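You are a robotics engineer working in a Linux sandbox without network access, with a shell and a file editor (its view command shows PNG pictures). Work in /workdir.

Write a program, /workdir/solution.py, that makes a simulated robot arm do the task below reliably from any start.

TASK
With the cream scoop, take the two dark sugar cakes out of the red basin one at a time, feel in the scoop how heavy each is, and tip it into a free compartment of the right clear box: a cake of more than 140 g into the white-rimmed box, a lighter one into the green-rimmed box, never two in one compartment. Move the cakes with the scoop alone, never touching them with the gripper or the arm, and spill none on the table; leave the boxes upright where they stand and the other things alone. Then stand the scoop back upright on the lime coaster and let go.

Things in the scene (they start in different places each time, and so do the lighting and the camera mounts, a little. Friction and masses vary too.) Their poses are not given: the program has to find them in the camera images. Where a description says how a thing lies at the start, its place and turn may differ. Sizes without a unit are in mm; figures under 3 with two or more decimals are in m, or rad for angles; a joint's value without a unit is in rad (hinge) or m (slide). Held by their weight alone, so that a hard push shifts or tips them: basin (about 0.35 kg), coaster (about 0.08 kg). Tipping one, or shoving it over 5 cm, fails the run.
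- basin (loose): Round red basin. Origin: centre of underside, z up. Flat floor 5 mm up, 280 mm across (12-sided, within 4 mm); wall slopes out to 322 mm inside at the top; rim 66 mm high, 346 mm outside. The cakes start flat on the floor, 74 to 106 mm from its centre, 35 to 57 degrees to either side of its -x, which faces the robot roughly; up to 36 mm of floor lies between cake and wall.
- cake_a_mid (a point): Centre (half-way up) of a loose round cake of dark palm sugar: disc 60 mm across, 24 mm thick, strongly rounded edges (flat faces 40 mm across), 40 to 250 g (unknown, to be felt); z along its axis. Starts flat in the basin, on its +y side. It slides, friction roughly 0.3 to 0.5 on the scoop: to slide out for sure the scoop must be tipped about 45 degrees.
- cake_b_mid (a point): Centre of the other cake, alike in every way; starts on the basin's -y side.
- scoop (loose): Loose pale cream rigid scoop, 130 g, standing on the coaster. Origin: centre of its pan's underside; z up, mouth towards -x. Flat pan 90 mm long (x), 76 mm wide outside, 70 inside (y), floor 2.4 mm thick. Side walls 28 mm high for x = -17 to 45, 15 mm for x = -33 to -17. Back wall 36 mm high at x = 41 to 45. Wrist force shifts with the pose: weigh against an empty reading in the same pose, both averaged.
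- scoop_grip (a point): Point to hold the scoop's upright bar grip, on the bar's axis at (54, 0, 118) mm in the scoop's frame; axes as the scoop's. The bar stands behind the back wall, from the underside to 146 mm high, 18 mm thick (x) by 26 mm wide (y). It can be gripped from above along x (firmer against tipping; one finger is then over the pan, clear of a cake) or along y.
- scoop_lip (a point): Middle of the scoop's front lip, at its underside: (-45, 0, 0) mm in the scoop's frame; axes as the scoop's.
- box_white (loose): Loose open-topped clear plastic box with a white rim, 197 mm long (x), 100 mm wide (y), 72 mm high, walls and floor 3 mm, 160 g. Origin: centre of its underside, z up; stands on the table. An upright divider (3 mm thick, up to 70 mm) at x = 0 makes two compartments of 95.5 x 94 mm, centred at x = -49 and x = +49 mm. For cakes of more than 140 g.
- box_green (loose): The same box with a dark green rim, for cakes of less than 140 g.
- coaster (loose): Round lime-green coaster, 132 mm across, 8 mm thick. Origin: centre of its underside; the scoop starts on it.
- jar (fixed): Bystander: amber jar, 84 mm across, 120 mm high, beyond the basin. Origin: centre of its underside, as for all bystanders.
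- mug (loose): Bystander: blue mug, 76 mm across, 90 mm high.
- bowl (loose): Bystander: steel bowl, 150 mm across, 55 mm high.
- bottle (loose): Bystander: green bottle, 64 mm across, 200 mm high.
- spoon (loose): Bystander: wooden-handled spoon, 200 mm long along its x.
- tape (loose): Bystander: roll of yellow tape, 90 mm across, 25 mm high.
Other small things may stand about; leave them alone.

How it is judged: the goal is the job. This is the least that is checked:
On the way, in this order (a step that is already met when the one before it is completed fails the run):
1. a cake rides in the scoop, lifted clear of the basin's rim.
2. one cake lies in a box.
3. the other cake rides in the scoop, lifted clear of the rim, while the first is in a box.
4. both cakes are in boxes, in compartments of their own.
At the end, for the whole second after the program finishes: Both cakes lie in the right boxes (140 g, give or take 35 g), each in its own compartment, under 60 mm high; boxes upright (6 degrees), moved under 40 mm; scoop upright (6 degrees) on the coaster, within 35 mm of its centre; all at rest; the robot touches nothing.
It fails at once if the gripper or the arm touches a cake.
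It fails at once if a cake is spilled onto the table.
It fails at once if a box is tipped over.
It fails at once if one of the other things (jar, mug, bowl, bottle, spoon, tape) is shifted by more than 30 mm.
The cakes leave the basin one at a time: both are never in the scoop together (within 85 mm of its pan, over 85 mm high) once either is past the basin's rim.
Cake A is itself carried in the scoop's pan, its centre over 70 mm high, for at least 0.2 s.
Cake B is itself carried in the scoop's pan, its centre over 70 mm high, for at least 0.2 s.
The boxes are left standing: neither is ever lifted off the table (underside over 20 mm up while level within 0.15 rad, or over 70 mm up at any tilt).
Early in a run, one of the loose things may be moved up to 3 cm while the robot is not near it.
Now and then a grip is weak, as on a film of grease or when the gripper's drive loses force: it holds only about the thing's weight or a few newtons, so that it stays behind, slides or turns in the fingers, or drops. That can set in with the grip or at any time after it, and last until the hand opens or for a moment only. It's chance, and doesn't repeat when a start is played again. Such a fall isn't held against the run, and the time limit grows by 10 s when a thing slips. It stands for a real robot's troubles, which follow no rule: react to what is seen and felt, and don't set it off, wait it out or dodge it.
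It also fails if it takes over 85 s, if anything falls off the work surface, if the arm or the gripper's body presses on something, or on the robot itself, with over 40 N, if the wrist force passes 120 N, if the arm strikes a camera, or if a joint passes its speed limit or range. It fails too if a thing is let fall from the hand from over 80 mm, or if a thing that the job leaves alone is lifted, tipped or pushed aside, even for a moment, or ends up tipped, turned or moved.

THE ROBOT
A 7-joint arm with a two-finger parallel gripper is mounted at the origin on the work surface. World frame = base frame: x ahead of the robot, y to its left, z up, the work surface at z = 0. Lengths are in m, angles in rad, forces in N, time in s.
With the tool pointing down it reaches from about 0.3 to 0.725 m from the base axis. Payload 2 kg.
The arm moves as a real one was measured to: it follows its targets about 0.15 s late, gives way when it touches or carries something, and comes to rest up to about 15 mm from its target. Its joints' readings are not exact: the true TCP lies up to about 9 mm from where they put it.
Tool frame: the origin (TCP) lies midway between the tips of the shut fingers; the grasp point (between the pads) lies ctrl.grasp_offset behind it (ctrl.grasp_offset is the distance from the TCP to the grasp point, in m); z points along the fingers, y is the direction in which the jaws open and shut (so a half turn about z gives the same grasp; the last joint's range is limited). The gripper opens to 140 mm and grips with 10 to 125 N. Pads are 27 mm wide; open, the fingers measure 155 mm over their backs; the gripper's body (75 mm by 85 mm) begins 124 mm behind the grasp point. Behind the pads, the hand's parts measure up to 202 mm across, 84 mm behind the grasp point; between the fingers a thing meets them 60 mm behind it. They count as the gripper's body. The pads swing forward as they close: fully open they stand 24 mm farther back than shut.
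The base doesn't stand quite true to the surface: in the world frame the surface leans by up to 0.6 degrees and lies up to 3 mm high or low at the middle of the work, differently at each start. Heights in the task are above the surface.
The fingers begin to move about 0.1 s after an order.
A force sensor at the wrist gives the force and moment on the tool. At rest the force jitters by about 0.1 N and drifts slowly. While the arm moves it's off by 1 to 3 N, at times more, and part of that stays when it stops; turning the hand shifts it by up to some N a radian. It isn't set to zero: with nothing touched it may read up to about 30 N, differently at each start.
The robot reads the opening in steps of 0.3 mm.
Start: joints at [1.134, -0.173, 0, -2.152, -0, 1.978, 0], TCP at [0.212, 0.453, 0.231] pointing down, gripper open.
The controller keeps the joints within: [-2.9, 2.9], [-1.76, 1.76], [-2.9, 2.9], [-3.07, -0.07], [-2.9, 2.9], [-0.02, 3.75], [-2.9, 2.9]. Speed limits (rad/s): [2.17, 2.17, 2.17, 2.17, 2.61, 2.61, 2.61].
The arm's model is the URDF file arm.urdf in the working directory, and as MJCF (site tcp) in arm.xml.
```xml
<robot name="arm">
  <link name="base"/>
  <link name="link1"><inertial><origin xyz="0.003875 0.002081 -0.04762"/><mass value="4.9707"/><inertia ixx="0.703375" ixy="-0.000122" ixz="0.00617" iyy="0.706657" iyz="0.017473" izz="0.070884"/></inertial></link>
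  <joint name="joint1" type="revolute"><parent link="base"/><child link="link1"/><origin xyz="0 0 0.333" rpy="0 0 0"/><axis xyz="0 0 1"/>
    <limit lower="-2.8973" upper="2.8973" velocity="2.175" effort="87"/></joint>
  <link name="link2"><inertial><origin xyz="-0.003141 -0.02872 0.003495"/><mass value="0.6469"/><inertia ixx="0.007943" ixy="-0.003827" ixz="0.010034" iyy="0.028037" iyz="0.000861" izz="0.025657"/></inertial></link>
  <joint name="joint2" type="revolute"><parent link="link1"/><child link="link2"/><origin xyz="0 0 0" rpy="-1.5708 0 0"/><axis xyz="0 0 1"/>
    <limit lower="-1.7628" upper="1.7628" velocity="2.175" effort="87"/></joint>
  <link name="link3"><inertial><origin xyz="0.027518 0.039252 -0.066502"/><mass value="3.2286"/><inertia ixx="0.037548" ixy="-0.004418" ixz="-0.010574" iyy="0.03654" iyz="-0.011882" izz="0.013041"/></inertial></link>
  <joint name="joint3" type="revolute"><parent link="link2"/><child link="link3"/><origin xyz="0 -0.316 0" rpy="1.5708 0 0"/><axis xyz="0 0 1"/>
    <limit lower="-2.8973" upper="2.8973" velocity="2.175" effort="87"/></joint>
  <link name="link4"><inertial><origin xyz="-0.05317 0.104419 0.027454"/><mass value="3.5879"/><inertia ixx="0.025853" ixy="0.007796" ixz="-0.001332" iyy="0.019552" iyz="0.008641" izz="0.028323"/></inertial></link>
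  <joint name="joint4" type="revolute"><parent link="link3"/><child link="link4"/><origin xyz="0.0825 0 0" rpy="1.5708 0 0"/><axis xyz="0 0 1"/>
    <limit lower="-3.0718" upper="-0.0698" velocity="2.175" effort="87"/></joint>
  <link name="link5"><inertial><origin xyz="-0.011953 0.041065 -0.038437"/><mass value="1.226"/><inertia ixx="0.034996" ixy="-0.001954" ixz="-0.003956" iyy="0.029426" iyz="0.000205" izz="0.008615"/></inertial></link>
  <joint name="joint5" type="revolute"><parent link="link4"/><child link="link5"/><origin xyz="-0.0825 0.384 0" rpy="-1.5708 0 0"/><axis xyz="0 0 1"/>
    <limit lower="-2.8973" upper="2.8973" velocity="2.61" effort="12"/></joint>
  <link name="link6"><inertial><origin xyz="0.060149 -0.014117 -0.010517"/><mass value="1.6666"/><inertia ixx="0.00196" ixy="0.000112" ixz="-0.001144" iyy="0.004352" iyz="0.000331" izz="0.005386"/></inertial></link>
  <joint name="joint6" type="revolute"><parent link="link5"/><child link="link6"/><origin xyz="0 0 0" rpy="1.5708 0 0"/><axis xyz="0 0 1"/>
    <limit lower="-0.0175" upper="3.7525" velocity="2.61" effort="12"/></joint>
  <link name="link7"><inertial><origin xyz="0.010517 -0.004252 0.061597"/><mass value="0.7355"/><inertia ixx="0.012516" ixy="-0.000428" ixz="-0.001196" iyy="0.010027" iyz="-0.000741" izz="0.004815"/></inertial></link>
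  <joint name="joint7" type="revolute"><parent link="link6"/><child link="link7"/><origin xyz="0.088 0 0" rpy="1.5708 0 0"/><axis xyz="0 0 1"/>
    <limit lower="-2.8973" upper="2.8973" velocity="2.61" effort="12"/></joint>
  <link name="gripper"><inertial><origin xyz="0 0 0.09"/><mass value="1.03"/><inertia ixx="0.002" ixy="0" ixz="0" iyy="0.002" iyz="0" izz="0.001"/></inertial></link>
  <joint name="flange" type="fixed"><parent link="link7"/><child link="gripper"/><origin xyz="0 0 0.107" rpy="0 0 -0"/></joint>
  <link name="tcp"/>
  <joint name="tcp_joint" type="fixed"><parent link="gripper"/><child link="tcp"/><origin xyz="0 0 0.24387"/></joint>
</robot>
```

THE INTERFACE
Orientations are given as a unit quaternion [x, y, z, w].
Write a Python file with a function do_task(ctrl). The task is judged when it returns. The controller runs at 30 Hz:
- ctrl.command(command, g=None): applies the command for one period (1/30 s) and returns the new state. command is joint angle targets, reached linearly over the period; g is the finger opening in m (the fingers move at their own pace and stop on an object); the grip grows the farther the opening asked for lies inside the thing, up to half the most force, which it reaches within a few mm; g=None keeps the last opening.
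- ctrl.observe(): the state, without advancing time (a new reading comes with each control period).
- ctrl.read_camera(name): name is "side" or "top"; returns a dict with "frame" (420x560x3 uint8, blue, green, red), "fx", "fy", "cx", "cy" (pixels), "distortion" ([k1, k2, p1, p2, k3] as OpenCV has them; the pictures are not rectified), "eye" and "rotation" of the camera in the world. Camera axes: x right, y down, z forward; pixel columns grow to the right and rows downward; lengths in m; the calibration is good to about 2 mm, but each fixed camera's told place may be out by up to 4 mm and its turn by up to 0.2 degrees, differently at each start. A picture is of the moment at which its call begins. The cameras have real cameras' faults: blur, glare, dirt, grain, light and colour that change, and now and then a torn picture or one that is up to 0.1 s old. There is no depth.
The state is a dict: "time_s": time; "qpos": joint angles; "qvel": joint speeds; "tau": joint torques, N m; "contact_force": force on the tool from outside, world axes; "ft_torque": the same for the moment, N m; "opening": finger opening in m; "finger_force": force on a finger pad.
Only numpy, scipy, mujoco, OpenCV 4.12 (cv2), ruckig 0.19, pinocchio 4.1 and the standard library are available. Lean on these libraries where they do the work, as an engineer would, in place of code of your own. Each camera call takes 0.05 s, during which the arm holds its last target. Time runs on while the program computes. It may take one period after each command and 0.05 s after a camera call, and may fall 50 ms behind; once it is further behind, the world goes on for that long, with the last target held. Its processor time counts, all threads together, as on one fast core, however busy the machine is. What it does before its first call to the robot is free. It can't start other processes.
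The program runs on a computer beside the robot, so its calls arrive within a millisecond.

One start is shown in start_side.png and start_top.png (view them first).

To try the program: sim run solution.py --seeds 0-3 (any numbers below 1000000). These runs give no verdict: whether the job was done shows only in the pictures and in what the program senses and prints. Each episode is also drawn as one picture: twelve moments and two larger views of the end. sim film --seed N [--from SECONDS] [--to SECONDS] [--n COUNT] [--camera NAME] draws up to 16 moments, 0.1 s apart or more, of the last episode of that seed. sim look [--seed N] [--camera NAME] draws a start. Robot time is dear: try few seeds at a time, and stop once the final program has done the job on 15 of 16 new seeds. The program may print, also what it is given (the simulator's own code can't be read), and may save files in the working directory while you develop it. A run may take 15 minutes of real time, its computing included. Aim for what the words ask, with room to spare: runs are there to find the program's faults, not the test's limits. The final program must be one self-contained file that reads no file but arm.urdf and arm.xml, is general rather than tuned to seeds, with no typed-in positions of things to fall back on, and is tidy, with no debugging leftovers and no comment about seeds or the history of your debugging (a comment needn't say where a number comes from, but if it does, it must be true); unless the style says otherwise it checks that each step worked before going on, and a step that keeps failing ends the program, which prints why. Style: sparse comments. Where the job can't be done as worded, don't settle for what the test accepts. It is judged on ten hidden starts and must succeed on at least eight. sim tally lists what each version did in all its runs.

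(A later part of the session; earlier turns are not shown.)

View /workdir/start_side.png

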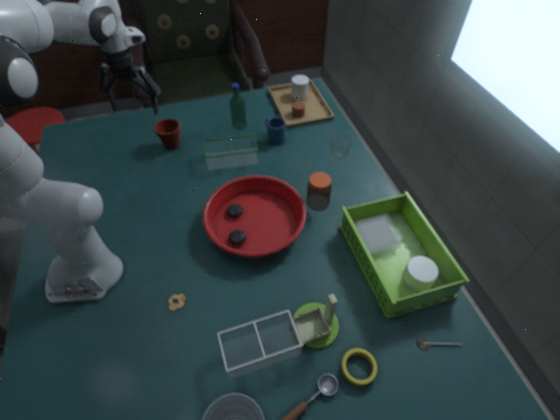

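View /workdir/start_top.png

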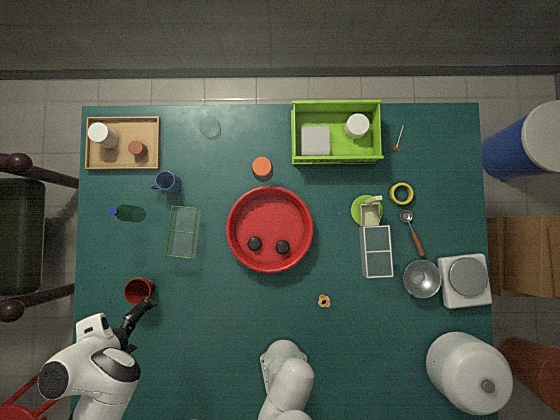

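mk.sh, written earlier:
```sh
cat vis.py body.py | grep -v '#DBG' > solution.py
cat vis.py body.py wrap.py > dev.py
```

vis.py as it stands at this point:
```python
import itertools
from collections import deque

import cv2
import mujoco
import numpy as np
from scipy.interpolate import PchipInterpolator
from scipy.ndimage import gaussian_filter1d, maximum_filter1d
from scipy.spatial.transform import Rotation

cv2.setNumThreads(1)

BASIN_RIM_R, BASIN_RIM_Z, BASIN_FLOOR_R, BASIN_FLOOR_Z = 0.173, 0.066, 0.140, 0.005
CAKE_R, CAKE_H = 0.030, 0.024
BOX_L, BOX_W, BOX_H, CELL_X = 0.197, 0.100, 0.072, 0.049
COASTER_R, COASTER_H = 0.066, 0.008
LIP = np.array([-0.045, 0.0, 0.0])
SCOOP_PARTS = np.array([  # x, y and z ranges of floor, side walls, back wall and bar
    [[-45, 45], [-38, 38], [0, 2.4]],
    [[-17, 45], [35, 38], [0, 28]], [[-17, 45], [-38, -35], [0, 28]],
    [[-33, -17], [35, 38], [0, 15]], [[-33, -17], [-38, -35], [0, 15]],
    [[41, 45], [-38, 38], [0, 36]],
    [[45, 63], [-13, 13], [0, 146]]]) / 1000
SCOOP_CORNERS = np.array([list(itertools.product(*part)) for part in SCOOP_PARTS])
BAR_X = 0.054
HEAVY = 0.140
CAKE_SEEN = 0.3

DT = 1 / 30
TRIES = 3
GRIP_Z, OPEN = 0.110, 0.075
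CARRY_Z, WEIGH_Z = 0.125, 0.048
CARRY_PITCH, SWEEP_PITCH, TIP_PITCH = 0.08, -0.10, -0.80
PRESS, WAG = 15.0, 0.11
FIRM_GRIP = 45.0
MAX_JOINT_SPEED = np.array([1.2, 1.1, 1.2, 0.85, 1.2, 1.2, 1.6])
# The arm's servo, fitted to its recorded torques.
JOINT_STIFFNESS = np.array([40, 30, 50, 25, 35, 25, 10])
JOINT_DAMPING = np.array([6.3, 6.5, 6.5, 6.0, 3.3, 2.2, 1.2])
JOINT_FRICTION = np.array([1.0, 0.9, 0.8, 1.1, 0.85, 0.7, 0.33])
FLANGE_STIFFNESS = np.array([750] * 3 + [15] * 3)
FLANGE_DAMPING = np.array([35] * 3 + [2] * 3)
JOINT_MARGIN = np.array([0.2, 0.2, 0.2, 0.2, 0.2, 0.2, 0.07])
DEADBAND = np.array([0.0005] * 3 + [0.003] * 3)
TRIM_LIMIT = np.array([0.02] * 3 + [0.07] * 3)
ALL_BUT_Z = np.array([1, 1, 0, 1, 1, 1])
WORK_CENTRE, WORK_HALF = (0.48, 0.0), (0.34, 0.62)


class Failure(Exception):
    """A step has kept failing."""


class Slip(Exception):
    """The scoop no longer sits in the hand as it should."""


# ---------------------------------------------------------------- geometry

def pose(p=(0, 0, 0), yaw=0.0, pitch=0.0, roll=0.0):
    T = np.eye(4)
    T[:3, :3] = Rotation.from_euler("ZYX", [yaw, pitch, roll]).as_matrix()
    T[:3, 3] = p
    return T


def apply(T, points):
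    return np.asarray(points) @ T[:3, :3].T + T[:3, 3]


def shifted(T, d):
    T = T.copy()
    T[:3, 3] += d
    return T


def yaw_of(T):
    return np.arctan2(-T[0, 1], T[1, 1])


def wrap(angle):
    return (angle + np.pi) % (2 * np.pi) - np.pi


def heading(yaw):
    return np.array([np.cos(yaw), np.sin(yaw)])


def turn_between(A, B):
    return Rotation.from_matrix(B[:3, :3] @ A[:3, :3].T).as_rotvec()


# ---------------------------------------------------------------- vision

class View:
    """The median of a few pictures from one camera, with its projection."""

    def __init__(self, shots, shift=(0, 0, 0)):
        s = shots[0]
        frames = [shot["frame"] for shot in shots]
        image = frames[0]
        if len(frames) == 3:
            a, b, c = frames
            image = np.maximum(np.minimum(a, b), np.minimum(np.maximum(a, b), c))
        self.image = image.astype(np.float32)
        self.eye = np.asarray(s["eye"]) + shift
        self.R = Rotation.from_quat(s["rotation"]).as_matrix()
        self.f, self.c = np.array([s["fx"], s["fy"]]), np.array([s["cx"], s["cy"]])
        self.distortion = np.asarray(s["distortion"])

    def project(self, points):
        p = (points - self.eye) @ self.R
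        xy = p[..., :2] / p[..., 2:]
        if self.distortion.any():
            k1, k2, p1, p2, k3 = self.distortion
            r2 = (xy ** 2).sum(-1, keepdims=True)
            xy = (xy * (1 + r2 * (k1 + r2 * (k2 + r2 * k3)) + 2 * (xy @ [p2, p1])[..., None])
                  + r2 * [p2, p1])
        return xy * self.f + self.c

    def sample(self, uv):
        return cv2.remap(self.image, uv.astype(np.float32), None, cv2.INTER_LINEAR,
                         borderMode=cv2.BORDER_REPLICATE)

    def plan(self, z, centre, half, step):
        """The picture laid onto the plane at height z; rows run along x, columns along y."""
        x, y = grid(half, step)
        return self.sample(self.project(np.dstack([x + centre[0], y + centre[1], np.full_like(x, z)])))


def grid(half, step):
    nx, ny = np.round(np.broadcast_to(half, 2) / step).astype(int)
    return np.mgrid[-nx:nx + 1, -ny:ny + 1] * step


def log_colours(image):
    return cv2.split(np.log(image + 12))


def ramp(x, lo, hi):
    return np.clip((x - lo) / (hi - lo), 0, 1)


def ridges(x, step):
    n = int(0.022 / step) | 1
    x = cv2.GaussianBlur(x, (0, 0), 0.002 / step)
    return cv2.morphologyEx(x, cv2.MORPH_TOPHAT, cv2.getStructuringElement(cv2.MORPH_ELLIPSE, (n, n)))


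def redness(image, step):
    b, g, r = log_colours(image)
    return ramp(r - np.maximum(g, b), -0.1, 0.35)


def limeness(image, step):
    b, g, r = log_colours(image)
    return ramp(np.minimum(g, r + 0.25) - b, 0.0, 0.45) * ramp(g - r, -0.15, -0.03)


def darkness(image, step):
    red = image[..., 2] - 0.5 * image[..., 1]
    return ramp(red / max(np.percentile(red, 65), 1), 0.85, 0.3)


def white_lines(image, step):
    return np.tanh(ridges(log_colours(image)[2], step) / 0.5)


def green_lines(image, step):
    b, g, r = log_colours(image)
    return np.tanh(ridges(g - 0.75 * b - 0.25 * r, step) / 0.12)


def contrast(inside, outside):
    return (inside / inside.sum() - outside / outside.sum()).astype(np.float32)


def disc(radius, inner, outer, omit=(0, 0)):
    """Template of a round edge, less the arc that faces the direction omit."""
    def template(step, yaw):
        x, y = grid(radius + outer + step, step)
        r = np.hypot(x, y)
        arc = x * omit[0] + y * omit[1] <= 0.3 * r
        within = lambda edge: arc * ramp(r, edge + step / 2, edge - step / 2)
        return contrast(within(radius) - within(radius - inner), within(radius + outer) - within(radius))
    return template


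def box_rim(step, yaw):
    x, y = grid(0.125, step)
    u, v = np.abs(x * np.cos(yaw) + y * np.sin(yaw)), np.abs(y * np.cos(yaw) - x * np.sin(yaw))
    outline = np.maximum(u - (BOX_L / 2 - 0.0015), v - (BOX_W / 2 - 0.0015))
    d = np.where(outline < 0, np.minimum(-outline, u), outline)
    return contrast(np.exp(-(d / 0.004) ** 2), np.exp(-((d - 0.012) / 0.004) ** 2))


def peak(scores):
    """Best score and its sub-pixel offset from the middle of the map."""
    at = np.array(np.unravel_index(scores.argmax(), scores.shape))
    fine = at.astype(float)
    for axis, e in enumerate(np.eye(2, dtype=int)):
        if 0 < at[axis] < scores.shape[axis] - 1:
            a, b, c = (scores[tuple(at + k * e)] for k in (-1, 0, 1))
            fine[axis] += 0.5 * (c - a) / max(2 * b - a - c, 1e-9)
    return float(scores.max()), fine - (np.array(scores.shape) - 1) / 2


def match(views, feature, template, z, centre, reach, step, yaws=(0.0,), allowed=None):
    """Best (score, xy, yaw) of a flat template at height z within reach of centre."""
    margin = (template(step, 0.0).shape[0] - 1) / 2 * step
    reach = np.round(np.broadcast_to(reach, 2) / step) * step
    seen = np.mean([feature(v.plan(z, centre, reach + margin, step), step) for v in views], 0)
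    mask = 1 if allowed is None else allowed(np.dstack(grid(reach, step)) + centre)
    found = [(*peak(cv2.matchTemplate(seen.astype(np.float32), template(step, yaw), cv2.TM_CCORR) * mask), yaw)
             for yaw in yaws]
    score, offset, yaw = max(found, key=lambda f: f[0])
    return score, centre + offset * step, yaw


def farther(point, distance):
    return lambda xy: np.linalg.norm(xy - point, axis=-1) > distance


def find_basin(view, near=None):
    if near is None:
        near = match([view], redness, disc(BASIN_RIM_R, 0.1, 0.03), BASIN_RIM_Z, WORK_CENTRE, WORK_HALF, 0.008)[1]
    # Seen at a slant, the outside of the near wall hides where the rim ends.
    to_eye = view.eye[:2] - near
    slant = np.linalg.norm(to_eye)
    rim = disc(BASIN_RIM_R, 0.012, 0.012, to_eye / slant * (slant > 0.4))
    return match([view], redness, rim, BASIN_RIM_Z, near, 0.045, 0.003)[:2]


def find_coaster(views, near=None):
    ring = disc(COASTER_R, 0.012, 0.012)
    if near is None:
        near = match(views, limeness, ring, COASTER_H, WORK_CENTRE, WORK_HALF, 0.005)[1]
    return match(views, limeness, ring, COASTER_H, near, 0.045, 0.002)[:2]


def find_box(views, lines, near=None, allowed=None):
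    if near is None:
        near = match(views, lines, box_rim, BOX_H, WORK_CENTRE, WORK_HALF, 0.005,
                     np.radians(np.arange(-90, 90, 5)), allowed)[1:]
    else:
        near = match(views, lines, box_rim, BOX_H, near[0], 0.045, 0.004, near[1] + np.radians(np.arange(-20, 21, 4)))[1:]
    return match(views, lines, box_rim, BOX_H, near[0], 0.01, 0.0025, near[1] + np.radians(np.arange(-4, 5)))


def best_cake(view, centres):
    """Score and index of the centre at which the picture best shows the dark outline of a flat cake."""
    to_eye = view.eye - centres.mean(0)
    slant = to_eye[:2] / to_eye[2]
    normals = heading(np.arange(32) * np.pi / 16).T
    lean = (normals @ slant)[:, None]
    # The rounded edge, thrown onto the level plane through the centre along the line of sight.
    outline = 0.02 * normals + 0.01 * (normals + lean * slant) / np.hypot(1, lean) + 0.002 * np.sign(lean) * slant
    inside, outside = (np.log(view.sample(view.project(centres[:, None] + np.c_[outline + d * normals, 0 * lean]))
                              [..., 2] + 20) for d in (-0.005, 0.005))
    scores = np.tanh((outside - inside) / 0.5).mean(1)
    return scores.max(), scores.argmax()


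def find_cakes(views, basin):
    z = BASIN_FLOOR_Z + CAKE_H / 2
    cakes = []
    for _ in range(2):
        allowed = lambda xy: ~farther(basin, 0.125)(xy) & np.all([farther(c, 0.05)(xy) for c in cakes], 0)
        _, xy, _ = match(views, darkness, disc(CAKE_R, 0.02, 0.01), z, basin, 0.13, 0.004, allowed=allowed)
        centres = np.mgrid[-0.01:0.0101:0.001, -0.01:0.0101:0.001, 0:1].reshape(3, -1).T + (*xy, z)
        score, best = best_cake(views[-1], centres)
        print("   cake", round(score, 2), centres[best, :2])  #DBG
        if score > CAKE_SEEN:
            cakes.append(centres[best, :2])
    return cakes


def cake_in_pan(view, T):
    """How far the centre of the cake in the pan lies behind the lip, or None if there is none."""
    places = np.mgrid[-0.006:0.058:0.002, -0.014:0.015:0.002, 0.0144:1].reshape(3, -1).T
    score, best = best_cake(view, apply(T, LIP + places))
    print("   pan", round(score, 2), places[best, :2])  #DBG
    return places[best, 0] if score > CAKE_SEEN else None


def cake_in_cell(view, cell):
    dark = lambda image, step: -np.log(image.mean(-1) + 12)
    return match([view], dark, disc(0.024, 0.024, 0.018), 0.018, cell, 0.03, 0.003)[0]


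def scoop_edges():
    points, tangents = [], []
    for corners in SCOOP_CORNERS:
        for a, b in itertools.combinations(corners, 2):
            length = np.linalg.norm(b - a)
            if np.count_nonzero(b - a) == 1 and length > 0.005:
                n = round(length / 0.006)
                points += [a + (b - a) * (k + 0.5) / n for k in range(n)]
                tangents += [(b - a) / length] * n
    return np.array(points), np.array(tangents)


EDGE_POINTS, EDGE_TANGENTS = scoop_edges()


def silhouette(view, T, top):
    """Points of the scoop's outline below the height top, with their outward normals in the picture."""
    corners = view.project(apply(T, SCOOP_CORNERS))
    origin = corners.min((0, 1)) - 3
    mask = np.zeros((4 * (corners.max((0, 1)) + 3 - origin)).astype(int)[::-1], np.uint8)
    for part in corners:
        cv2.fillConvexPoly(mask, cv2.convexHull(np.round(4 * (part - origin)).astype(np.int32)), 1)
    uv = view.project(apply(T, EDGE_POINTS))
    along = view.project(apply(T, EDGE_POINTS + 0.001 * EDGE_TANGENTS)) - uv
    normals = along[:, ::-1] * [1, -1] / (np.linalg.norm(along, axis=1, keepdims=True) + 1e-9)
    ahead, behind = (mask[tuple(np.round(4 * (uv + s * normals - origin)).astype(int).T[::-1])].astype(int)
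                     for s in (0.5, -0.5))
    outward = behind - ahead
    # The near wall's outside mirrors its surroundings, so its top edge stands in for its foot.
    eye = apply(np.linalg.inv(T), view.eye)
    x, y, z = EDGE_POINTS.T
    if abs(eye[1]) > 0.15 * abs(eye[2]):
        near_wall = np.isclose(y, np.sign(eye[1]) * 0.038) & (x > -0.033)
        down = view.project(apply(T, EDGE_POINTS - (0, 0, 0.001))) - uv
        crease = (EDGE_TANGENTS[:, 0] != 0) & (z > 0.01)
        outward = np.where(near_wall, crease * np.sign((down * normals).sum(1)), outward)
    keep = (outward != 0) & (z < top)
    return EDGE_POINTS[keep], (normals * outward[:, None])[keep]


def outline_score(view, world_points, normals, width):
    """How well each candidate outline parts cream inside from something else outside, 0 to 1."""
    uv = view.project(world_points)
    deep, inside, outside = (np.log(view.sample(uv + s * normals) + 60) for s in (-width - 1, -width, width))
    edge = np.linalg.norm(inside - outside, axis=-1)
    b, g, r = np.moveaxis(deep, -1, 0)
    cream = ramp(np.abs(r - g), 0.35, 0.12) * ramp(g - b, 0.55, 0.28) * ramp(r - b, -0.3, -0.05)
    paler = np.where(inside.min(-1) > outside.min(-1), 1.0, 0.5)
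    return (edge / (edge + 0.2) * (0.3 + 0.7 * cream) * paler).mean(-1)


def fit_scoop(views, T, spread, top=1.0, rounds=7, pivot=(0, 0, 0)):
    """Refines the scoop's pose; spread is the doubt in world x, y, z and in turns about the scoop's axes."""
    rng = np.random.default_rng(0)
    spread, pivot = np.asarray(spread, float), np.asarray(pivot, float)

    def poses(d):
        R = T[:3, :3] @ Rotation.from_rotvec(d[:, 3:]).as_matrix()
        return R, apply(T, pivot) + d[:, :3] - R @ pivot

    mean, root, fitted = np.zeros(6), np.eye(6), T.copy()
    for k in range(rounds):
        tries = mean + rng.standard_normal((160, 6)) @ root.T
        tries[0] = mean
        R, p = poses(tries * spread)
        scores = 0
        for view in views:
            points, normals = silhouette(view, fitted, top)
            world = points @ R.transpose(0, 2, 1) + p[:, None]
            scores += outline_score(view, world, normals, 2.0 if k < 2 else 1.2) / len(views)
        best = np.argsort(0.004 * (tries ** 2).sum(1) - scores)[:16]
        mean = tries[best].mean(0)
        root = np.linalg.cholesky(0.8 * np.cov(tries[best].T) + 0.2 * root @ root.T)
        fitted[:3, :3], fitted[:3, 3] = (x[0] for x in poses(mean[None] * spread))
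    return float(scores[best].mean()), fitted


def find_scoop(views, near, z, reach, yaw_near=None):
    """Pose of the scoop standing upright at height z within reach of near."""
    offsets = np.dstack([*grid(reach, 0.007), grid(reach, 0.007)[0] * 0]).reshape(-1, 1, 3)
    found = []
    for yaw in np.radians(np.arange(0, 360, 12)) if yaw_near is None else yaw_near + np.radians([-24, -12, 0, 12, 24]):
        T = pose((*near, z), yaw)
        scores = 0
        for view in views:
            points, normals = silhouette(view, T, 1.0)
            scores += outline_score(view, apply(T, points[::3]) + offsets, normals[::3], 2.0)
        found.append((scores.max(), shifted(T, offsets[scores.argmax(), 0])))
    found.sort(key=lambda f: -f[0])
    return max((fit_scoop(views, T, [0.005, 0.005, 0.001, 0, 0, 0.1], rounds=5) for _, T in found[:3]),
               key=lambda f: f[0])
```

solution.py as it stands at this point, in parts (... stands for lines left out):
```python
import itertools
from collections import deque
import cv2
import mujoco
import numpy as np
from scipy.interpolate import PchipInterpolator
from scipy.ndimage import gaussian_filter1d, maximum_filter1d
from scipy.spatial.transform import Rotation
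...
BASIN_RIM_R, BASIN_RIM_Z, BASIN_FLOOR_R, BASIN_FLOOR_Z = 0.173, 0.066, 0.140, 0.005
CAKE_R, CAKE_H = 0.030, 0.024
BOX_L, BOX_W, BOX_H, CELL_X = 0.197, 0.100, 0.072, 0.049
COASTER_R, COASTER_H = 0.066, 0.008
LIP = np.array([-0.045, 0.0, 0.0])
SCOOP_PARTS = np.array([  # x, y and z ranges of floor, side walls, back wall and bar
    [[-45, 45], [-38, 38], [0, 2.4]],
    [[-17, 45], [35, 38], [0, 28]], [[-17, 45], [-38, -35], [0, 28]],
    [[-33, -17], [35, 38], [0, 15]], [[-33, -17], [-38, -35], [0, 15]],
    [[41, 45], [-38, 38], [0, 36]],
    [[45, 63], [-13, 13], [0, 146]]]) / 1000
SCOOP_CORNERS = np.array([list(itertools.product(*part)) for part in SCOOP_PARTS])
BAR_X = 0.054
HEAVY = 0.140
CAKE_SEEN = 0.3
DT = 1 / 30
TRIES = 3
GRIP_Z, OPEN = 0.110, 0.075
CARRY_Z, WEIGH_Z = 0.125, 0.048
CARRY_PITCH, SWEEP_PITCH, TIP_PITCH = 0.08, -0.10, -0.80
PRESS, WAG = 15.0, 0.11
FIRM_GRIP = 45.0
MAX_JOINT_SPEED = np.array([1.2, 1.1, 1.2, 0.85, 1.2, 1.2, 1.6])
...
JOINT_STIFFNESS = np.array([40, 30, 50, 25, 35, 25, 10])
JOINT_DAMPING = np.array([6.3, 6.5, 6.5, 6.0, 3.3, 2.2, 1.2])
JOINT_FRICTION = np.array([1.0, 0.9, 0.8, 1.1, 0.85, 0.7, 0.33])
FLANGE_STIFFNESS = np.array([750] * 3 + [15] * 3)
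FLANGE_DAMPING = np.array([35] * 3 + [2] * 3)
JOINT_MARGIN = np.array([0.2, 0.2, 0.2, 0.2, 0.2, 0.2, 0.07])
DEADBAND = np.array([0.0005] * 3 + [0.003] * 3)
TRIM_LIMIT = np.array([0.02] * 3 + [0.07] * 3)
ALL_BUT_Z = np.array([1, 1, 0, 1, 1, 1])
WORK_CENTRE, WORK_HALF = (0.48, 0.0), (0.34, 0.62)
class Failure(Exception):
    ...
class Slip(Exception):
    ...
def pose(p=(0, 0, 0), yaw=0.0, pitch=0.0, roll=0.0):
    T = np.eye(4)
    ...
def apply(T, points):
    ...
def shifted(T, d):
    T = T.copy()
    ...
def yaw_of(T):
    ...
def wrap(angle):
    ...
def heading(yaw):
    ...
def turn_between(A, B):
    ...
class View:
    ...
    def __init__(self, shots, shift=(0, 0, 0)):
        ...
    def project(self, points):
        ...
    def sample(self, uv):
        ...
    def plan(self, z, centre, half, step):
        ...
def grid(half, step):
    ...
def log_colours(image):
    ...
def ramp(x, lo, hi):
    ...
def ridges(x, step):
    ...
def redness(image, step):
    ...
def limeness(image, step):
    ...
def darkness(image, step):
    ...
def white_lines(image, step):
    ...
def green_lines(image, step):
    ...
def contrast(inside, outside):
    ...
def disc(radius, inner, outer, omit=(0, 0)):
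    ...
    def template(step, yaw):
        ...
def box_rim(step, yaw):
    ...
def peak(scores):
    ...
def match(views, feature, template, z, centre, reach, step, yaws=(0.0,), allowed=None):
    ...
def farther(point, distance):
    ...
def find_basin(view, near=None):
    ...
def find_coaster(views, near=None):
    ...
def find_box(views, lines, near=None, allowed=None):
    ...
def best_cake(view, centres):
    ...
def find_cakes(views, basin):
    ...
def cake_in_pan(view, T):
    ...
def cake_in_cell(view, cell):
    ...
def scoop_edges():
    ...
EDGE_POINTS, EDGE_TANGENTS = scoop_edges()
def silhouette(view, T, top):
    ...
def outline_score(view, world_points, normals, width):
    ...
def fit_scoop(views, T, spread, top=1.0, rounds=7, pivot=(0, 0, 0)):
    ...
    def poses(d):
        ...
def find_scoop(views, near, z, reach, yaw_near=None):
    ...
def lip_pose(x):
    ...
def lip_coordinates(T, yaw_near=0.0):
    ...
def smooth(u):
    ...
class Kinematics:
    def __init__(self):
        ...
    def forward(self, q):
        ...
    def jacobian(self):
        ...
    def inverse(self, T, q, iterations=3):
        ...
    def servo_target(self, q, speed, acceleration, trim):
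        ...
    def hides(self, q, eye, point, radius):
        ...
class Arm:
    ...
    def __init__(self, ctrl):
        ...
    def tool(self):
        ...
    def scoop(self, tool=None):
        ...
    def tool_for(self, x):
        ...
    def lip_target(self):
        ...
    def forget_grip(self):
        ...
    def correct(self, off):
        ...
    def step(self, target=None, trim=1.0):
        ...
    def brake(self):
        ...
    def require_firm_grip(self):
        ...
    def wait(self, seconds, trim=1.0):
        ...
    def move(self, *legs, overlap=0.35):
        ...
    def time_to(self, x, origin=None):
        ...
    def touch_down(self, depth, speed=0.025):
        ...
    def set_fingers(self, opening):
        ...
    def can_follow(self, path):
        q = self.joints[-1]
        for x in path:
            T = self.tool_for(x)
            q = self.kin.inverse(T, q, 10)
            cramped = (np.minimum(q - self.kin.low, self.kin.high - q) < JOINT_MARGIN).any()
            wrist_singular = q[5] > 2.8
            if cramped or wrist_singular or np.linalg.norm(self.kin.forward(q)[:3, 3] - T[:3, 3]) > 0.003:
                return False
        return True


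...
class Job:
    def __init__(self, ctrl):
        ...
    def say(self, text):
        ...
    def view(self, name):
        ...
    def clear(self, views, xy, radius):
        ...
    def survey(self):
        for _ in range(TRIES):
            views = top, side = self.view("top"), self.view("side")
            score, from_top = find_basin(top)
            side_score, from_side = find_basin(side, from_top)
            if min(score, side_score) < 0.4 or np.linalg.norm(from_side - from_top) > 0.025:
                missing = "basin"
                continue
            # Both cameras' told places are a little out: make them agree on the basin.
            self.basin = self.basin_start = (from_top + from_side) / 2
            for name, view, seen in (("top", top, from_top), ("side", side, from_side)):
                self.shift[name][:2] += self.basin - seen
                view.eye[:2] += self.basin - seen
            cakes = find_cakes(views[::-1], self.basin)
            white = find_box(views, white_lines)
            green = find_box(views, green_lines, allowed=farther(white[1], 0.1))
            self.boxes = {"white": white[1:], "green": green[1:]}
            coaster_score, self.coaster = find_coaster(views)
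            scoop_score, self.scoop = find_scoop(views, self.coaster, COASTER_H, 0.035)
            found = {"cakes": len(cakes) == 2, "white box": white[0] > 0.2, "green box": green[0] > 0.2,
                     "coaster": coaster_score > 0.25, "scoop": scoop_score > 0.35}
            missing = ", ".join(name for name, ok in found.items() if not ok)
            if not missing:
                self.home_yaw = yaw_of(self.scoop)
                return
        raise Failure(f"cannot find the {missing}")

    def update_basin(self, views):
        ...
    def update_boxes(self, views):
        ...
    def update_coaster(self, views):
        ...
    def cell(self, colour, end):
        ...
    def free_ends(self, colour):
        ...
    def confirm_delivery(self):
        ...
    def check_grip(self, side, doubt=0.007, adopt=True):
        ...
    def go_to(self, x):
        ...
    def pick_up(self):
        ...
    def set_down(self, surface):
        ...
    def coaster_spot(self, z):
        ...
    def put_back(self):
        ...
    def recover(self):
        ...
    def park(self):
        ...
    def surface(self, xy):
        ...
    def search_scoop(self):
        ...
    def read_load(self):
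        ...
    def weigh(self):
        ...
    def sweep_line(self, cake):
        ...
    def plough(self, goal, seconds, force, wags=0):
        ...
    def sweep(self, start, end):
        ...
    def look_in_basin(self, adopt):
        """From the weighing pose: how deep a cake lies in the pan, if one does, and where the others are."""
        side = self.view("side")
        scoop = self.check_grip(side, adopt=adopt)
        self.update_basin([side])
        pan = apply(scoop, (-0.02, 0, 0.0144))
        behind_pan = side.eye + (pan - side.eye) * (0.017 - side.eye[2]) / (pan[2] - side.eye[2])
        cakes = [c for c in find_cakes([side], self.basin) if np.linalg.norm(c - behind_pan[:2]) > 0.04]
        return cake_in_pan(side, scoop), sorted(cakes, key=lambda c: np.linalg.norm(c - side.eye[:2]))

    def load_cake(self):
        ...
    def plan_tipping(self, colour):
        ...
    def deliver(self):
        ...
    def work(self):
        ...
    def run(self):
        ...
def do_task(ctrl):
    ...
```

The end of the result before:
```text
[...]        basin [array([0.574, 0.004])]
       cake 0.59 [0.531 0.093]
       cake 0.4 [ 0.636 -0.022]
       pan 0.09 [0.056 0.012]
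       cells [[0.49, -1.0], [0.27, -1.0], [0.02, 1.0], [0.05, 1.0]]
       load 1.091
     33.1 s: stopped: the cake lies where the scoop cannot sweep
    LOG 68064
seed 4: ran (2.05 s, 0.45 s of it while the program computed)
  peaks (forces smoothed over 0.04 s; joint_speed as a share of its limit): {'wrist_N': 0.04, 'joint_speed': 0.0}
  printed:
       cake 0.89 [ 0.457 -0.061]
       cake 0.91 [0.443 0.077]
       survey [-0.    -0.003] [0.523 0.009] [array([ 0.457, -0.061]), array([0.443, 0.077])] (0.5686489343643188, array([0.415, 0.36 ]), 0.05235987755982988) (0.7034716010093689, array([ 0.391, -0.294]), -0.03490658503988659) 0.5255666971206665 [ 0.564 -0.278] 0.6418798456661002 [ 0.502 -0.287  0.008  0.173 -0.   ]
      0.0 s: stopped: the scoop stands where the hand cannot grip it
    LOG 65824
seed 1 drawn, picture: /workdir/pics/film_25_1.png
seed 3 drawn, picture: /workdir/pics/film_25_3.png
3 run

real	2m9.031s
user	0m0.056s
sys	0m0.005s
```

```bash
cd /workdir; python - <<'E'
s=open('vis.py').read()
s=s.replace('''def find_cakes(views, basin):
    z = BASIN_FLOOR_Z + CAKE_H / 2
    cakes = []
    for _ in range(2):
        allowed = lambda xy: ~farther(basin, 0.125)(xy) & np.all([farther(c, 0.05)(xy) for c in cakes], 0)
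        _, xy, _ = match(views, darkness,''','''def find_cakes(view, basin, in_front=()):
    """The cakes on the basin's floor, passing over whatever is seen round the points in_front."""
    z = BASIN_FLOOR_Z + CAKE_H / 2
    taken = [(view.eye + (p - view.eye) * (z - view.eye[2]) / (p[2] - view.eye[2]))[:2] for p in in_front]
    cakes = []
    for _ in range(2):
        allowed = lambda xy: ~farther(basin, 0.125)(xy) & np.all([farther(c, 0.045)(xy) for c in taken + cakes], 0)
        _, xy, _ = match([view], darkness,''').replace("best_cake(views[-1], centres)","best_cake(view, centres)")
open('vis.py','w').write(s)
s=open('body.py').read()
a=s.index("        pan = apply(scoop, (-0.02"); b=s.index("        return cake_in_pan(side, scoop)")
s=s[:a]+'''        pan_and_hand = [(-0.025, 0, 0.015), (0.015, 0, 0.015)] + [(BAR_X, 0, z) for z in np.arange(0, 0.21, 0.03)]
        cakes = find_cakes(side, self.basin, apply(scoop, pan_and_hand))
'''+s[b:]
s=s.replace("find_cakes(views[::-1], self.basin)","find_cakes(top, self.basin)")
s=s.replace('''        q = self.joints[-1]
        for x in path:''','''        q = self.kin.inverse(self.tool_for(path[0]), self.joints[-1], 15)
        for x in path:''')
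open('body.py','w').write(s)
E
sh mk.sh; cat > f.sh <<'E'
grep -v -E '^ +(cake |plough|basin \[|line|tip |coaster|box |survey|hover)|drawn' "$@" | cut -c1-150
E
time sim run dev.py --seeds 3-8 > r1.txt; sh f.sh r1.txt
```

```text
seed 3: ran (35.16 s, 1.12 s of it while the program computed)
  peaks (forces smoothed over 0.04 s; joint_speed as a share of its limit): {'wrist_N': 16.17, 'joint_speed': 0.61}
  printed:
       grip 5.6 0.55 [1.  0.4 0. ] [ 0.016  0.    -0.004] track [-0.9  1.   1.8] err [0. 0. 0.] 0.0 60.7
       grip 8.6 0.63 [-3.  -3.1 -0. ] [ 0.011 -0.001  0.003] track [-2.3 -1.1  0.4] err [0.001 0.    0.   ] -0.0001 60.7
       pan 0.11 [0.056 0.014]
       load 1.222
       sunk -0.0008421495812877171
       grip 12.6 0.54 [3.3 0.  0. ] [ 0.016  0.001 -0.003] track [-1.5 -0.5  5.7] err [-0.002 -0.002 -0.001] 0.0003 61.1
       grip 19.0 0.57 [ 0.7  2.5 -0. ] [-0.003 -0.001  0.004] track [-0.9 -0.5 -0.3] err [-0.     0.001 -0.001] 0.0036 60.8
       pan 0.66 [0.02 0.  ]
       basin moved [-0.002 -0.002]
       load 1.955
     20.6 s: the cake weighs 75 g and goes into the green box
       grip 23.6 0.45 [-2.1 -1.5 -0. ] [ 0.01  -0.001 -0.001] track [ 0.3 -1.7  0.7] err [-0.     0.001 -0.001] 0.0036 60.8
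       grip 29.2 0.59 [-1.8 -1.9  0. ] [0.009 0.002 0.002] track [ 1.  -0.   0.8] err [-0.002 -0.    -0.001] 0.004 62.8
       pan 0.08 [ 0.052 -0.002]
       grip 31.9 0.69 [0.9 3.2 0. ] [ 0.009  0.001 -0.003] track [-2.7  1.5  1.1] err [-0.002 -0.    -0.001] 0.004 62.8
       pan 0.08 [0.056 0.012]
       cells [[0.48, -1.0], [0.27, -1.0], [0.02, 1.0], [0.05, 1.0]]
       load 1.047
     33.8 s: stopped: the cake lies where the scoop cannot sweep
    LOG 68064
seed 4: ran (65.08 s, 1.67 s of it while the program computed)
  peaks (forces smoothed over 0.04 s; joint_speed as a share of its limit): {'wrist_N': 16.94, 'joint_speed': 0.62}
  printed:
       grip 5.4 0.62 [0.6 2.1 0. ] [ 0.013  0.    -0.003] track [-0.3  0.7  2.2] err [0. 0. 0.] 0.0 60.9
       grip 8.5 0.71 [-5.6 -0.1  0. ] [ 0.016  0.003 -0.004] track [-2.  -1.4  0.1] err [0.001 0.001 0.   ] -0.001 60.9
       pan 0.08 [0.056 0.01 ]
       load 2.987
       sunk -0.0010210638811788157
       grip 12.5 0.69 [ 4.1 -0.3 -0. ] [-0.004 -0.002  0.014] track [-1.1 -0.4  5.1] err [-0.005  0.002 -0.001] 0.0001 61.2
       grip 18.9 0.6 [-1.2  1.6  0. ] [0.011 0.001 0.   ] track [-1.8 -1.5 -0.3] err [-0.003  0.004 -0.001] 0.0034 60.9
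       pan 0.77 [0.022 0.002]
       basin moved [-0.004 -0.004]
       load 3.533
     20.5 s: the cake weighs 56 g and goes into the green box
       grip 23.3 0.51 [3.7 0.5 0. ] [0.029 0.001 0.009] track [-0.7  3.  -1.5] err [-0.003  0.004 -0.001] 0.0034 61.0
       grip 30.7 0.65 [ 1.   0.5 -0. ] [ 0.013 -0.     0.008] track [ 1.5 -0.6 -0.1] err [ 0.     0.004 -0.001] 0.0028 63.2
       pan 0.01 [-0.006 -0.006]
       grip 33.2 0.7 [-4.8  1.8  0. ] [ 0.013  0.003 -0.   ] track [-2.9 -1.3  1.5] err [ 0.     0.004 -0.001] 0.0028 63.2
       pan 0.09 [0.056 0.01 ]
       cells [[0.56, -1.0], [0.36, -1.0], [0.01, 1.0], [0.02, 1.0]]
       load 3.364
       sunk 0.0012001184045809842
       grip 37.5 0.57 [-9.9  0.8 -0. ] [ 0.02  -0.01   0.006] track [-1.2  0.8  6. ] err [-0.004  0.006  0.   ] 0.0028 63.7
       grip 43.8 0.58 [ 5.6 -2.8  0. ] [0.012 0.    0.008] track [-1.7  2.  -1.6] err [-0.01  0.01  0.  ] 0.0073 63.0
       pan 0.77 [0.018 0.002]
       basin moved [-0.003 -0.004]
       load 4.972
       load 4.823
       load 4.932
     48.5 s: the cake weighs 157 g and goes into the white box
       grip 51.4 0.47 [2.6 0.  0. ] [0.01  0.001 0.007] track [-0.9 -3.   0.8] err [-0.01  0.01  0.  ] 0.0073 63.0
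       grip 56.8 0.65 [-0.1 -1.3  0. ] [0.012 0.002 0.01 ] track [1.3 0.2 1. ] err [-0.008  0.01   0.   ] 0.0075 63.8
       pan 0.07 [-0.006  0.014]
       grip 59.5 0.68 [ 7.6 -1.1 -0. ] [ 0.011 -0.001  0.003] track [-0.2  1.9  0.5] err [-0.008  0.01   0.   ] 0.0075 63.8
       set down [ 0.516 -0.286  0.01   0.168 -0.003]
       parked 0.6111360961998192 [-0.003 -0.001]
       cells [[0.77, -1.0], [0.16, 1.0]]
     63.0 s: done
    LOG 65824
seed 5: ran (63.54 s, 1.36 s of it while the program computed)
  peaks (forces smoothed over 0.04 s; joint_speed as a share of its limit): {'wrist_N': 17.01, 'joint_speed': 0.61}
  printed:
       grip 5.4 0.56 [ 1.5 -1.4 -0. ] [ 0.018 -0.001  0.001] track [-1.   0.9  1.9] err [0. 0. 0.] 0.0 60.6
       grip 8.5 0.58 [-6.3 -0.3  0. ] [0.031 0.002 0.007] track [-1.7 -1.8  0.5] err [ 0.001 -0.001  0.   ] 0.0008 60.6
       pan 0.13 [0.056 0.008]
       load 2.302
       sunk -0.0025543389287909094
       grip 12.2 0.46 [ 2.4 -2.  -0. ] [ 0.026 -0.     0.013] track [-1.2  0.3  5. ] err [-0.005 -0.    -0.003] 0.0013 61.0
       grip 18.5 0.52 [0.7 4.9 0. ] [0.017 0.002 0.009] track [-1.5 -1.2 -0.6] err [-0.003 -0.    -0.003] 0.0032 60.7
       pan 0.6 [ 0.022 -0.002]
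       basin moved [ 0. -0.]
       load 3.535
       load 3.36
     21.5 s: the cake weighs 117 g and goes into the green box
       grip 24.4 0.43 [8.2 2.7 0. ] [0.006 0.004 0.01 ] track [-1.2  3.   0.8] err [-0.003 -0.    -0.003] 0.0032 60.7
       grip 31.8 0.55 [-3.1 -0.3  0. ] [0.017 0.001 0.012] track [ 1.2 -0.5  0.7] err [ 0.004  0.001 -0.003] 0.0016 62.7
       pan 0.17 [0.056 0.006]
       grip 34.3 0.57 [-9.2  1.7  0. ] [0.033 0.003 0.006] track [-2.5 -2.   1.2] err [ 0.004  0.001 -0.003] 0.0016 62.7
       pan 0.13 [0.054 0.01 ]
       cells [[0.49, -1.0], [0.48, -1.0], [0.01, 1.0], [0.05, 1.0]]
       load 2.553
       sunk 0.00026214303615680005
       grip 38.7 0.43 [-6.4  1.6  0. ] [0.026 0.005 0.008] track [-1.3  0.7  6.1] err [-0.005  0.002 -0.002] 0.0013 63.1
       grip 45.0 0.53 [ 5.1 -1.1 -0. ] [ 0.013 -0.002  0.006] track [-1.9  1.3 -1.3] err [-0.007  0.006 -0.002] 0.0056 62.6
       pan 0.65 [0.02  0.004]
       basin moved [ 0. -0.]
       load 3.272
     46.6 s: the cake weighs 73 g and goes into the green box
       grip 49.4 0.49 [10.  -3.1 -0. ] [ 0.02  -0.002  0.022] track [0.4 1.2 0.9] err [-0.007  0.006 -0.002] 0.0056 62.6
       grip 56.7 0.56 [-1.4  1.9 -0. ] [ 0.022 -0.001  0.005] track [ 1.6 -0.8  1.3] err [ 0.002  0.004 -0.002] 0.0064 63.2
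       pan 0.12 [0.056 0.008]
       grip 58.0 0.64 [-1.3  1.8  0. ] [0.022 0.001 0.005] track [-2.4 -0.1  0.7] err [ 0.002  0.004 -0.002] 0.0064 63.1
       set down [ 0.554 -0.256  0.007  0.085  0.   ]
       parked 0.5788370091348696 [-0.005 -0.003]
       cells [[0.44, 1.0]]
     61.6 s: done
    LOG 3104
seed 6: ran (63.13 s, 1.58 s of it while the program computed)
  peaks (forces smoothed over 0.04 s; joint_speed as a share of its limit): {'wrist_N': 17.07, 'joint_speed': 0.63}
  printed:
       grip 5.9 0.59 [-1.5  0.  -0. ] [ 0.007 -0.001  0.009] track [-0.6  0.8  2.2] err [0. 0. 0.] 0.0 60.6
       grip 9.0 0.69 [-0.4  0.4  0. ] [ 0.008  0.002 -0.004] track [-2.2 -0.9  0.1] err [-0.001  0.     0.   ] 0.0002 60.6
       pan 0.14 [0.056 0.014]
       load 0.345
       sunk -0.0021875629210984585
       grip 13.0 0.7 [ 5.6  1.7 -0. ] [ 0.008 -0.003  0.012] track [-0.6 -1.1  4.6] err [-0.002  0.    -0.002] 0.0001 60.8
       grip 19.4 0.61 [-1.1  0.9  0. ] [ 0.019  0.001 -0.004] track [-1.3 -1.6 -0.8] err [-0.     0.006 -0.002] 0.0057 60.7
       pan 0.79 [0.022 0.004]
       basin moved [-0.005 -0.002]
       load 2.321
     21.0 s: the cake weighs 201 g and goes into the white box
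       grip 23.9 0.49 [-7.3  1.4 -0. ] [ 0.014 -0.001  0.009] track [-1.3 -2.6  1.5] err [-0.     0.006 -0.002] 0.0057 60.8
       grip 29.4 0.66 [ 0.4 -0.3  0. ] [0.014 0.002 0.008] track [1.3 0.1 0.9] err [-0.007  0.008 -0.002] 0.0064 63.0
       pan 0.05 [-0.006  0.014]
       grip 32.1 0.7 [ 5.7 -0.7  0. ] [0.011 0.001 0.   ] track [-2.9  1.6  1. ] err [-0.007  0.008 -0.002] 0.0064 63.0
       pan 0.15 [0.056 0.014]
       cells [[0.64, -1.0], [0.32, -1.0], [0.13, 1.0], [0.06, 1.0]]
       load 0.26
       sunk 0.0010131941515542859
       grip 36.9 0.53 [-5.7  3.  -0. ] [ 0.005 -0.001  0.012] track [-1.2  0.1  5.6] err [-0.002  0.008 -0.001] 0.0063 63.5
       grip 43.8 0.59 [ 1.8 -2.1  0. ] [ 0.004  0.004 -0.004] track [-1.2  1.6 -0.6] err [-0.004  0.012 -0.001] 0.0099 63.0
       pan 0.78 [ 0.022 -0.004]
       basin moved [-0.005 -0.002]
       load 0.993
     45.5 s: the cake weighs 75 g and goes into the green box
       grip 48.6 0.57 [ 7.2 -4.6 -0. ] [ 0.023 -0.002  0.012] track [0.4 1.3 0.9] err [-0.004  0.012 -0.001] 0.0099 63.0
       grip 55.9 0.65 [0.3 0.6 0. ] [0.013 0.003 0.006] track [ 0.9 -0.6 -0.2] err [ 0.003  0.008 -0.001] 0.0105 63.6
       pan 0.08 [0.056 0.006]
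       grip 57.5 0.65 [-0.5  2.8  0. ] [ 0.025  0.003 -0.002] track [-1.1 -1.4  1.4] err [ 0.003  0.008 -0.001] 0.0105 63.6
       set down [ 0.529 -0.323  0.009 -0.267  0.   ]
       parked 0.6139329803333948 [-0.004  0.   ]
       cells [[0.4, -1.0], [0.01, 1.0]]
     61.1 s: done
    LOG 10080
seed 7: ran (64.32 s, 1.5 s of it while the program computed)
  peaks (forces smoothed over 0.04 s; joint_speed as a share of its limit): {'wrist_N': 17.29, 'joint_speed': 0.62}
  printed:
       grip 5.7 0.55 [ 0.8 -3.   0. ] [0.008 0.001 0.   ] track [-1.1  1.   1.5] err [0. 0. 0.] 0.0 60.7
       grip 8.7 0.7 [-5.1  1.4  0. ] [ 0.029  0.002 -0.001] track [-1.8 -1.5  0.2] err [ 0.    -0.001  0.   ] 0.0017 60.7
       pan 0.2 [0.056 0.008]
       load 0.912
       sunk -0.0011793383056164734
       grip 12.6 0.64 [ 3.4  0.  -0. ] [ 0.01  -0.     0.002] track [-1.2  0.1  5.2] err [-0.005  0.002 -0.001] 0.0034 61.0
       grip 19.1 0.61 [ 0.1  0.3 -0. ] [ 0.023 -0.     0.003] track [-1.4 -1.4 -0.9] err [-0.003  0.004 -0.001] 0.0065 60.8
       pan 0.73 [0.018 0.002]
       basin moved [-0.004 -0.004]
       load 2.762
     20.8 s: the cake weighs 189 g and goes into the white box
       grip 23.5 0.47 [-4.7 -1.9 -0. ] [ 0.023 -0.     0.002] track [ 0.4 -1.2  0.8] err [-0.003  0.004 -0.001] 0.0065 60.8
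       grip 29.4 0.61 [-0.7  0.6  0. ] [ 0.032  0.001 -0.002] track [1.  0.  0.7] err [-0.008  0.003 -0.001] 0.0071 62.8
       pan 0.11 [0.054 0.002]
       grip 31.9 0.71 [3.6 3.3 0. ] [ 0.025  0.002 -0.001] track [-2.3  1.5  0.9] err [-0.008  0.003 -0.001] 0.0071 62.8
       pan 0.16 [0.056 0.01 ]
       cells [[0.64, -1.0], [0.28, -1.0], [0.15, 1.0], [0.05, 1.0]]
       load 0.845
       sunk -1.1287977781692e-05
       grip 36.4 0.65 [-2.6  0.9  0. ] [0.012 0.003 0.014] track [-1.1 -0.   5.9] err [-0.004  0.006 -0.001] 0.007 63.3
       grip 42.8 0.6 [2.  0.4 0. ] [ 0.02   0.002 -0.001] track [-1.6  1.8 -1. ] err [-0.006  0.008 -0.001] 0.0086 62.6
       pan 0.69 [ 0.018 -0.004]
       basin moved [-0.007 -0.003]
       load 2.25
       load 2.172
       load 2.04
     47.4 s: the cake weighs 133 g and goes into the green box
       grip 50.1 0.5 [ 7.7  0.7 -0. ] [-0.015 -0.001  0.012] track [-0.9  1.7 -1.5] err [-0.006  0.008 -0.001] 0.0086 62.7
       grip 57.3 0.61 [-0.9 -1.6 -0. ] [ 0.018 -0.002  0.001] track [ 1.5 -0.6 -0.3] err [ 0.002  0.009 -0.001] 0.0093 63.4
       pan 0.15 [0.056 0.004]
       grip 58.8 0.6 [-1.5 -1.3  0. ] [0.02  0.001 0.006] track [-1.2 -0.9  1.6] err [ 0.002  0.009 -0.001] 0.0093 63.4
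       set down [ 0.546 -0.246  0.009  0.295  0.002]
       parked 0.5136110321272257 [-0.005 -0.004]
       cells [[0.38, -1.0], [0.04, 1.0]]
     62.4 s: done
    LOG 6720
seed 8: ran (61.13 s, 0.88 s of it while the program computed)
  peaks (forces smoothed over 0.04 s; joint_speed as a share of its limit): {'wrist_N': 16.73, 'joint_speed': 0.62}
  printed:
       grip 5.7 0.64 [-1.3 -0.8 -0. ] [ 0.008 -0.001  0.013] track [-0.6  0.9  2.2] err [0. 0. 0.] 0.0 60.7
       grip 8.9 0.69 [-3.6 -1.4  0. ] [0.013 0.002 0.001] track [-1.9 -1.6  0.3] err [-0.001 -0.     0.   ] 0.0004 60.7
       pan 0.08 [0.056 0.008]
       load -3.458
       sunk -0.0013856174328115605
       grip 13.0 0.73 [ 3.9  1.1 -0. ] [ 0.004 -0.     0.004] track [-0.8 -0.1  4.6] err [-0.005 -0.002 -0.001] 0.0004 61.0
       grip 19.4 0.59 [-0.5  2.   0. ] [0.008 0.001 0.002] track [-1.3 -1.4 -0.2] err [-0.004  0.002 -0.001] 0.004 60.8
       pan 0.78 [0.022 0.   ]
       basin moved [-0.001 -0.004]
       load -2.858
     21.0 s: the cake weighs 61 g and goes into the green box
       grip 23.6 0.49 [-0.8  4.5 -0. ] [ 0.007 -0.003  0.004] track [-1.3 -2.2  1.4] err [-0.004  0.002 -0.001] 0.004 60.9
       grip 29.3 0.63 [-2. -2. -0.] [ 0.004 -0.     0.007] track [ 1.2 -0.4  0.8] err [-0.005  0.006 -0.001] 0.0038 63.0
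       pan 0.06 [ 0.056 -0.002]
       grip 31.6 0.67 [ 0.1 -3.2  0. ] [0.014 0.002 0.004] track [-2.4  1.2  0.9] err [-0.005  0.006 -0.001] 0.0038 63.0
       pan 0.08 [0.056 0.006]
       cells [[0.66, -1.0], [0.25, -1.0], [0.02, 1.0], [0.04, 1.0]]
       load -3.344
       sunk 0.000943083885854356
       grip 36.0 0.6 [-4.8  0.8 -0. ] [ 0.026 -0.003 -0.008] track [-1.5 -0.1  5.7] err [-0.004  0.003 -0.   ] 0.0038 63.4
       grip 42.3 0.6 [ 2.4 -0.4  0. ] [ 0.012  0.003 -0.002] track [-1.6  1.8 -1.6] err [-0.007  0.005 -0.   ] 0.0059 62.7
       pan 0.77 [ 0.02  -0.002]
       basin moved [-0.003 -0.004]
       load -0.938
     44.0 s: the cake weighs 245 g and goes into the white box
       grip 46.8 0.52 [10.8  0.7  0. ] [0.007 0.003 0.003] track [-1.4  2.4  1.4] err [-0.007  0.005 -0.   ] 0.0059 62.8
       grip 54.1 0.64 [-1.8 -2.2 -0. ] [ 0.009 -0.006  0.015] track [ 1.5 -0.8 -0.4] err [ 0.003  0.006 -0.   ] 0.0065 63.5
       pan 0.16 [-0.006 -0.006]
       grip 55.7 0.68 [-2.1 -0.3  0. ] [0.009 0.    0.006] track [-1.2 -1.4  1.1] err [ 0.003  0.006 -0.   ] 0.0065 63.5
       set down [ 0.528 -0.34   0.01   0.012  0.002]
       parked 0.6749211515222366 [-0.004 -0.001]
       cells [[0.39, -1.0], [0.15, 1.0]]
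     59.2 s: done
    LOG 46304
6 run

real	4m15.952s
user	0m0.031s
sys	0m0.008s
```

```bash
cd /workdir; awk '/seed 3: ran/,/LOG/' r1.txt | tail -12 | cut -c1-140; grep -h -E 'line|   cake|box |coaster|hover' r1.txt | cut -c1-60 | awk '{printf "%s |", $0} NR%4==0{print ""}' | tr -s ' ' | head -60; ls pics | tail -8
```

```text
       grip 23.6 0.45 [-2.1 -1.5 -0. ] [ 0.01  -0.001 -0.001] track [ 0.3 -1.7  0.7] err [-0.     0.001 -0.001] 0.0036 60.8
       grip 29.2 0.59 [-1.8 -1.9  0. ] [0.009 0.002 0.002] track [ 1.  -0.   0.8] err [-0.002 -0.    -0.001] 0.004 62.8
       pan 0.08 [ 0.052 -0.002]
       grip 31.9 0.69 [0.9 3.2 0. ] [ 0.009  0.001 -0.003] track [-2.7  1.5  1.1] err [-0.002 -0.    -0.001] 0.004 62.8
       basin [array([0.574, 0.004])]
       cake 0.58 [0.531 0.092]
       cake 0.4 [ 0.637 -0.023]
       pan 0.08 [0.056 0.012]
       cells [[0.48, -1.0], [0.27, -1.0], [0.02, 1.0], [0.05, 1.0]]
       load 1.047
     33.8 s: stopped: the cake lies where the scoop cannot sweep
    LOG 68064
 cake 0.91 [ 0.489 -0.042] | cake 0.91 [0.533 0.092] | hover 0.5214273565156795 0.003062071556927405 | cake 0.8 [ 0.489 -0.042] |
 cake 0.58 [0.532 0.094] | line [-0.088 -0.048] 0.5006228686926888 0.0 | cake 0.59 [0.531 0.093] | cake 0.33 [ 0.612 -0.004] |
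 box white 2 0.47 [0. 0.] -0.0174532925199433 | box green 2 0.59 [0. 0.] 0.0 | coaster 0.73 [0.001 0. ] | cake 0.58 [0.531 0.092] |
 cake 0.4 [ 0.637 -0.023] | cake 0.89 [ 0.457 -0.061] | cake 0.9 [0.443 0.077] | hover 0.6190371025858137 0.002731112000749488 |
 cake 0.8 [ 0.458 -0.061] | cake 0.67 [0.445 0.079] | line [-0.064 -0.07 ] 0.8252628023263653 0.0 | cake 0.66 [0.443 0.077] |
 cake 0.12 [0.595 0.076] | box white 2 0.6 [0. 0.] 0.0 | box green 2 0.67 [-0.001 0. ] 0.0 | coaster 0.69 [-0. 0.001] |
 cake 0.66 [0.444 0.076] | cake 0.15 [0.606 0.084] | line [-0.075 0.071] -0.7592904064594187 0.0 | cake 0.09 [0.618 0.076] |
 cake 0.09 [0.618 0.076] | box white 2 0.61 [ 0. -0.] 0.0 | box green 2 0.66 [0. 0.001] 0.0 | coaster 0.68 [ 0. -0.] |
 cake 0.93 [0.42 0.024] | cake 0.8 [0.433 0.142] | hover 0.5748377356843991 0.0008415936201291108 | cake 0.62 [0.42 0.022] |
 cake 0.51 [0.432 0.145] | line [-0.081 -0.046] 0.5179729994704184 0.0 | cake 0.54 [0.432 0.142] | cake 0.28 [0.546 0.019] |
 box white 2 0.36 [0. 0.] 0.0 | box green 2 0.64 [0. 0.] 0.0 | coaster 0.81 [ 0.001 -0. ] | cake 0.55 [0.432 0.142] |
 cake 0.26 [0.539 0.02 ] | line [-0.069 0.074] -0.8256014756603788 0.0 | cake 0.26 [0.548 0.019] | cake 0.26 [0.548 0.019] |
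 box white 2 0.36 [-0. 0.] 0.0 | box green 2 0.65 [-0.001 0.003] -0.01745329251994329 | coaster 0.81 [ 0. -0.] | cake 0.94 [0.538 0.068] |
 cake 0.92 [ 0.505 -0.069] | hover 0.613391497153173 0.0005438313351593125 | cake 0.75 [0.54 0.069] | cake 0.77 [ 0.505 -0.069] |
 line [-0.071 -0.061] 0.7078538508147624 0.0 | cake 0.77 [0.537 0.066] | cake 0.13 [0.653 0.059] | box white 2 0.57 [0. 0.] 0.0174532925199433 |
 box green 2 0.7 [-0. -0.] 0.0 | coaster 0.81 [ 0.001 -0.001] | cake 0.76 [0.537 0.066] | cake 0.19 [ 0.632 -0.036] |
 line [-0.035 0.077] -1.1462401733079246 0.0 | cake 0.13 [0.658 0.076] | cake 0.13 [0.658 0.076] | box white 2 0.58 [-0.003 -0. ] 0.0 |
 box green 2 0.7 [0. 0.] 0.0 | coaster 0.81 [0. 0.] | cake 0.94 [ 0.459 -0.033] | cake 0.94 [0.468 0.098] |
 hover 0.5417554614314137 0.001412933057147339 | cake 0.74 [0.466 0.096] | cake 0.76 [ 0.458 -0.034] | line [-0.067 -0.055] 0.6818661744233139 0.0 |
 cake 0.73 [0.464 0.095] | cake 0.23 [ 0.562 -0.03 ] | box white 2 0.58 [0. 0.] 0.0 | box green 2 0.7 [-0. 0.] 0.0 |
 coaster 0.74 [-0. -0.001] | cake 0.73 [0.464 0.094] | cake 0.14 [0.604 0.103] | line [-0.057 0.078] -0.9379422287549879 0.0 |
 cake 0.2 [ 0.566 -0. ] | cake 0.2 [ 0.566 -0. ] | box white 2 0.59 [-0.004 -0.001] 0.0 | box green 2 0.69 [-0. 0.] 0.0 |
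 coaster 0.75 [0. 0.] | cake 0.95 [0.457 0.076] | cake 0.74 [ 0.461 -0.055] | hover 0.6816930868232451 0.001657638302124718 |
 cake 0.78 [0.459 0.078] | cake 0.83 [ 0.463 -0.054] | line [-0.059 -0.078] 0.9229801543710423 0.0 | cake 0.77 [0.459 0.076] |
 cake 0.19 [0.395 0.007] | box white 2 0.62 [-0. -0.] 0.0 | box green 2 0.67 [0. 0.] 0.0 | coaster 0.82 [ 0. -0.] |
 cake 0.77 [0.459 0.076] | cake 0.19 [0.395 0.008] | line [-0.062 0.056] -0.7347307542822047 0.0 | cake 0.18 [0.395 0.006] |
 cake 0.18 [0.395 0.006] | box white 2 0.62 [0. 0.] 0.0 | box green 2 0.69 [-0. 0.] 0.0 | coaster 0.82 [0. 0.] |
film_31_7.png
film_31_8.png
look_1.png
look_2.png
look_3.png
look_4.png
look_5.png
look_6.png
```

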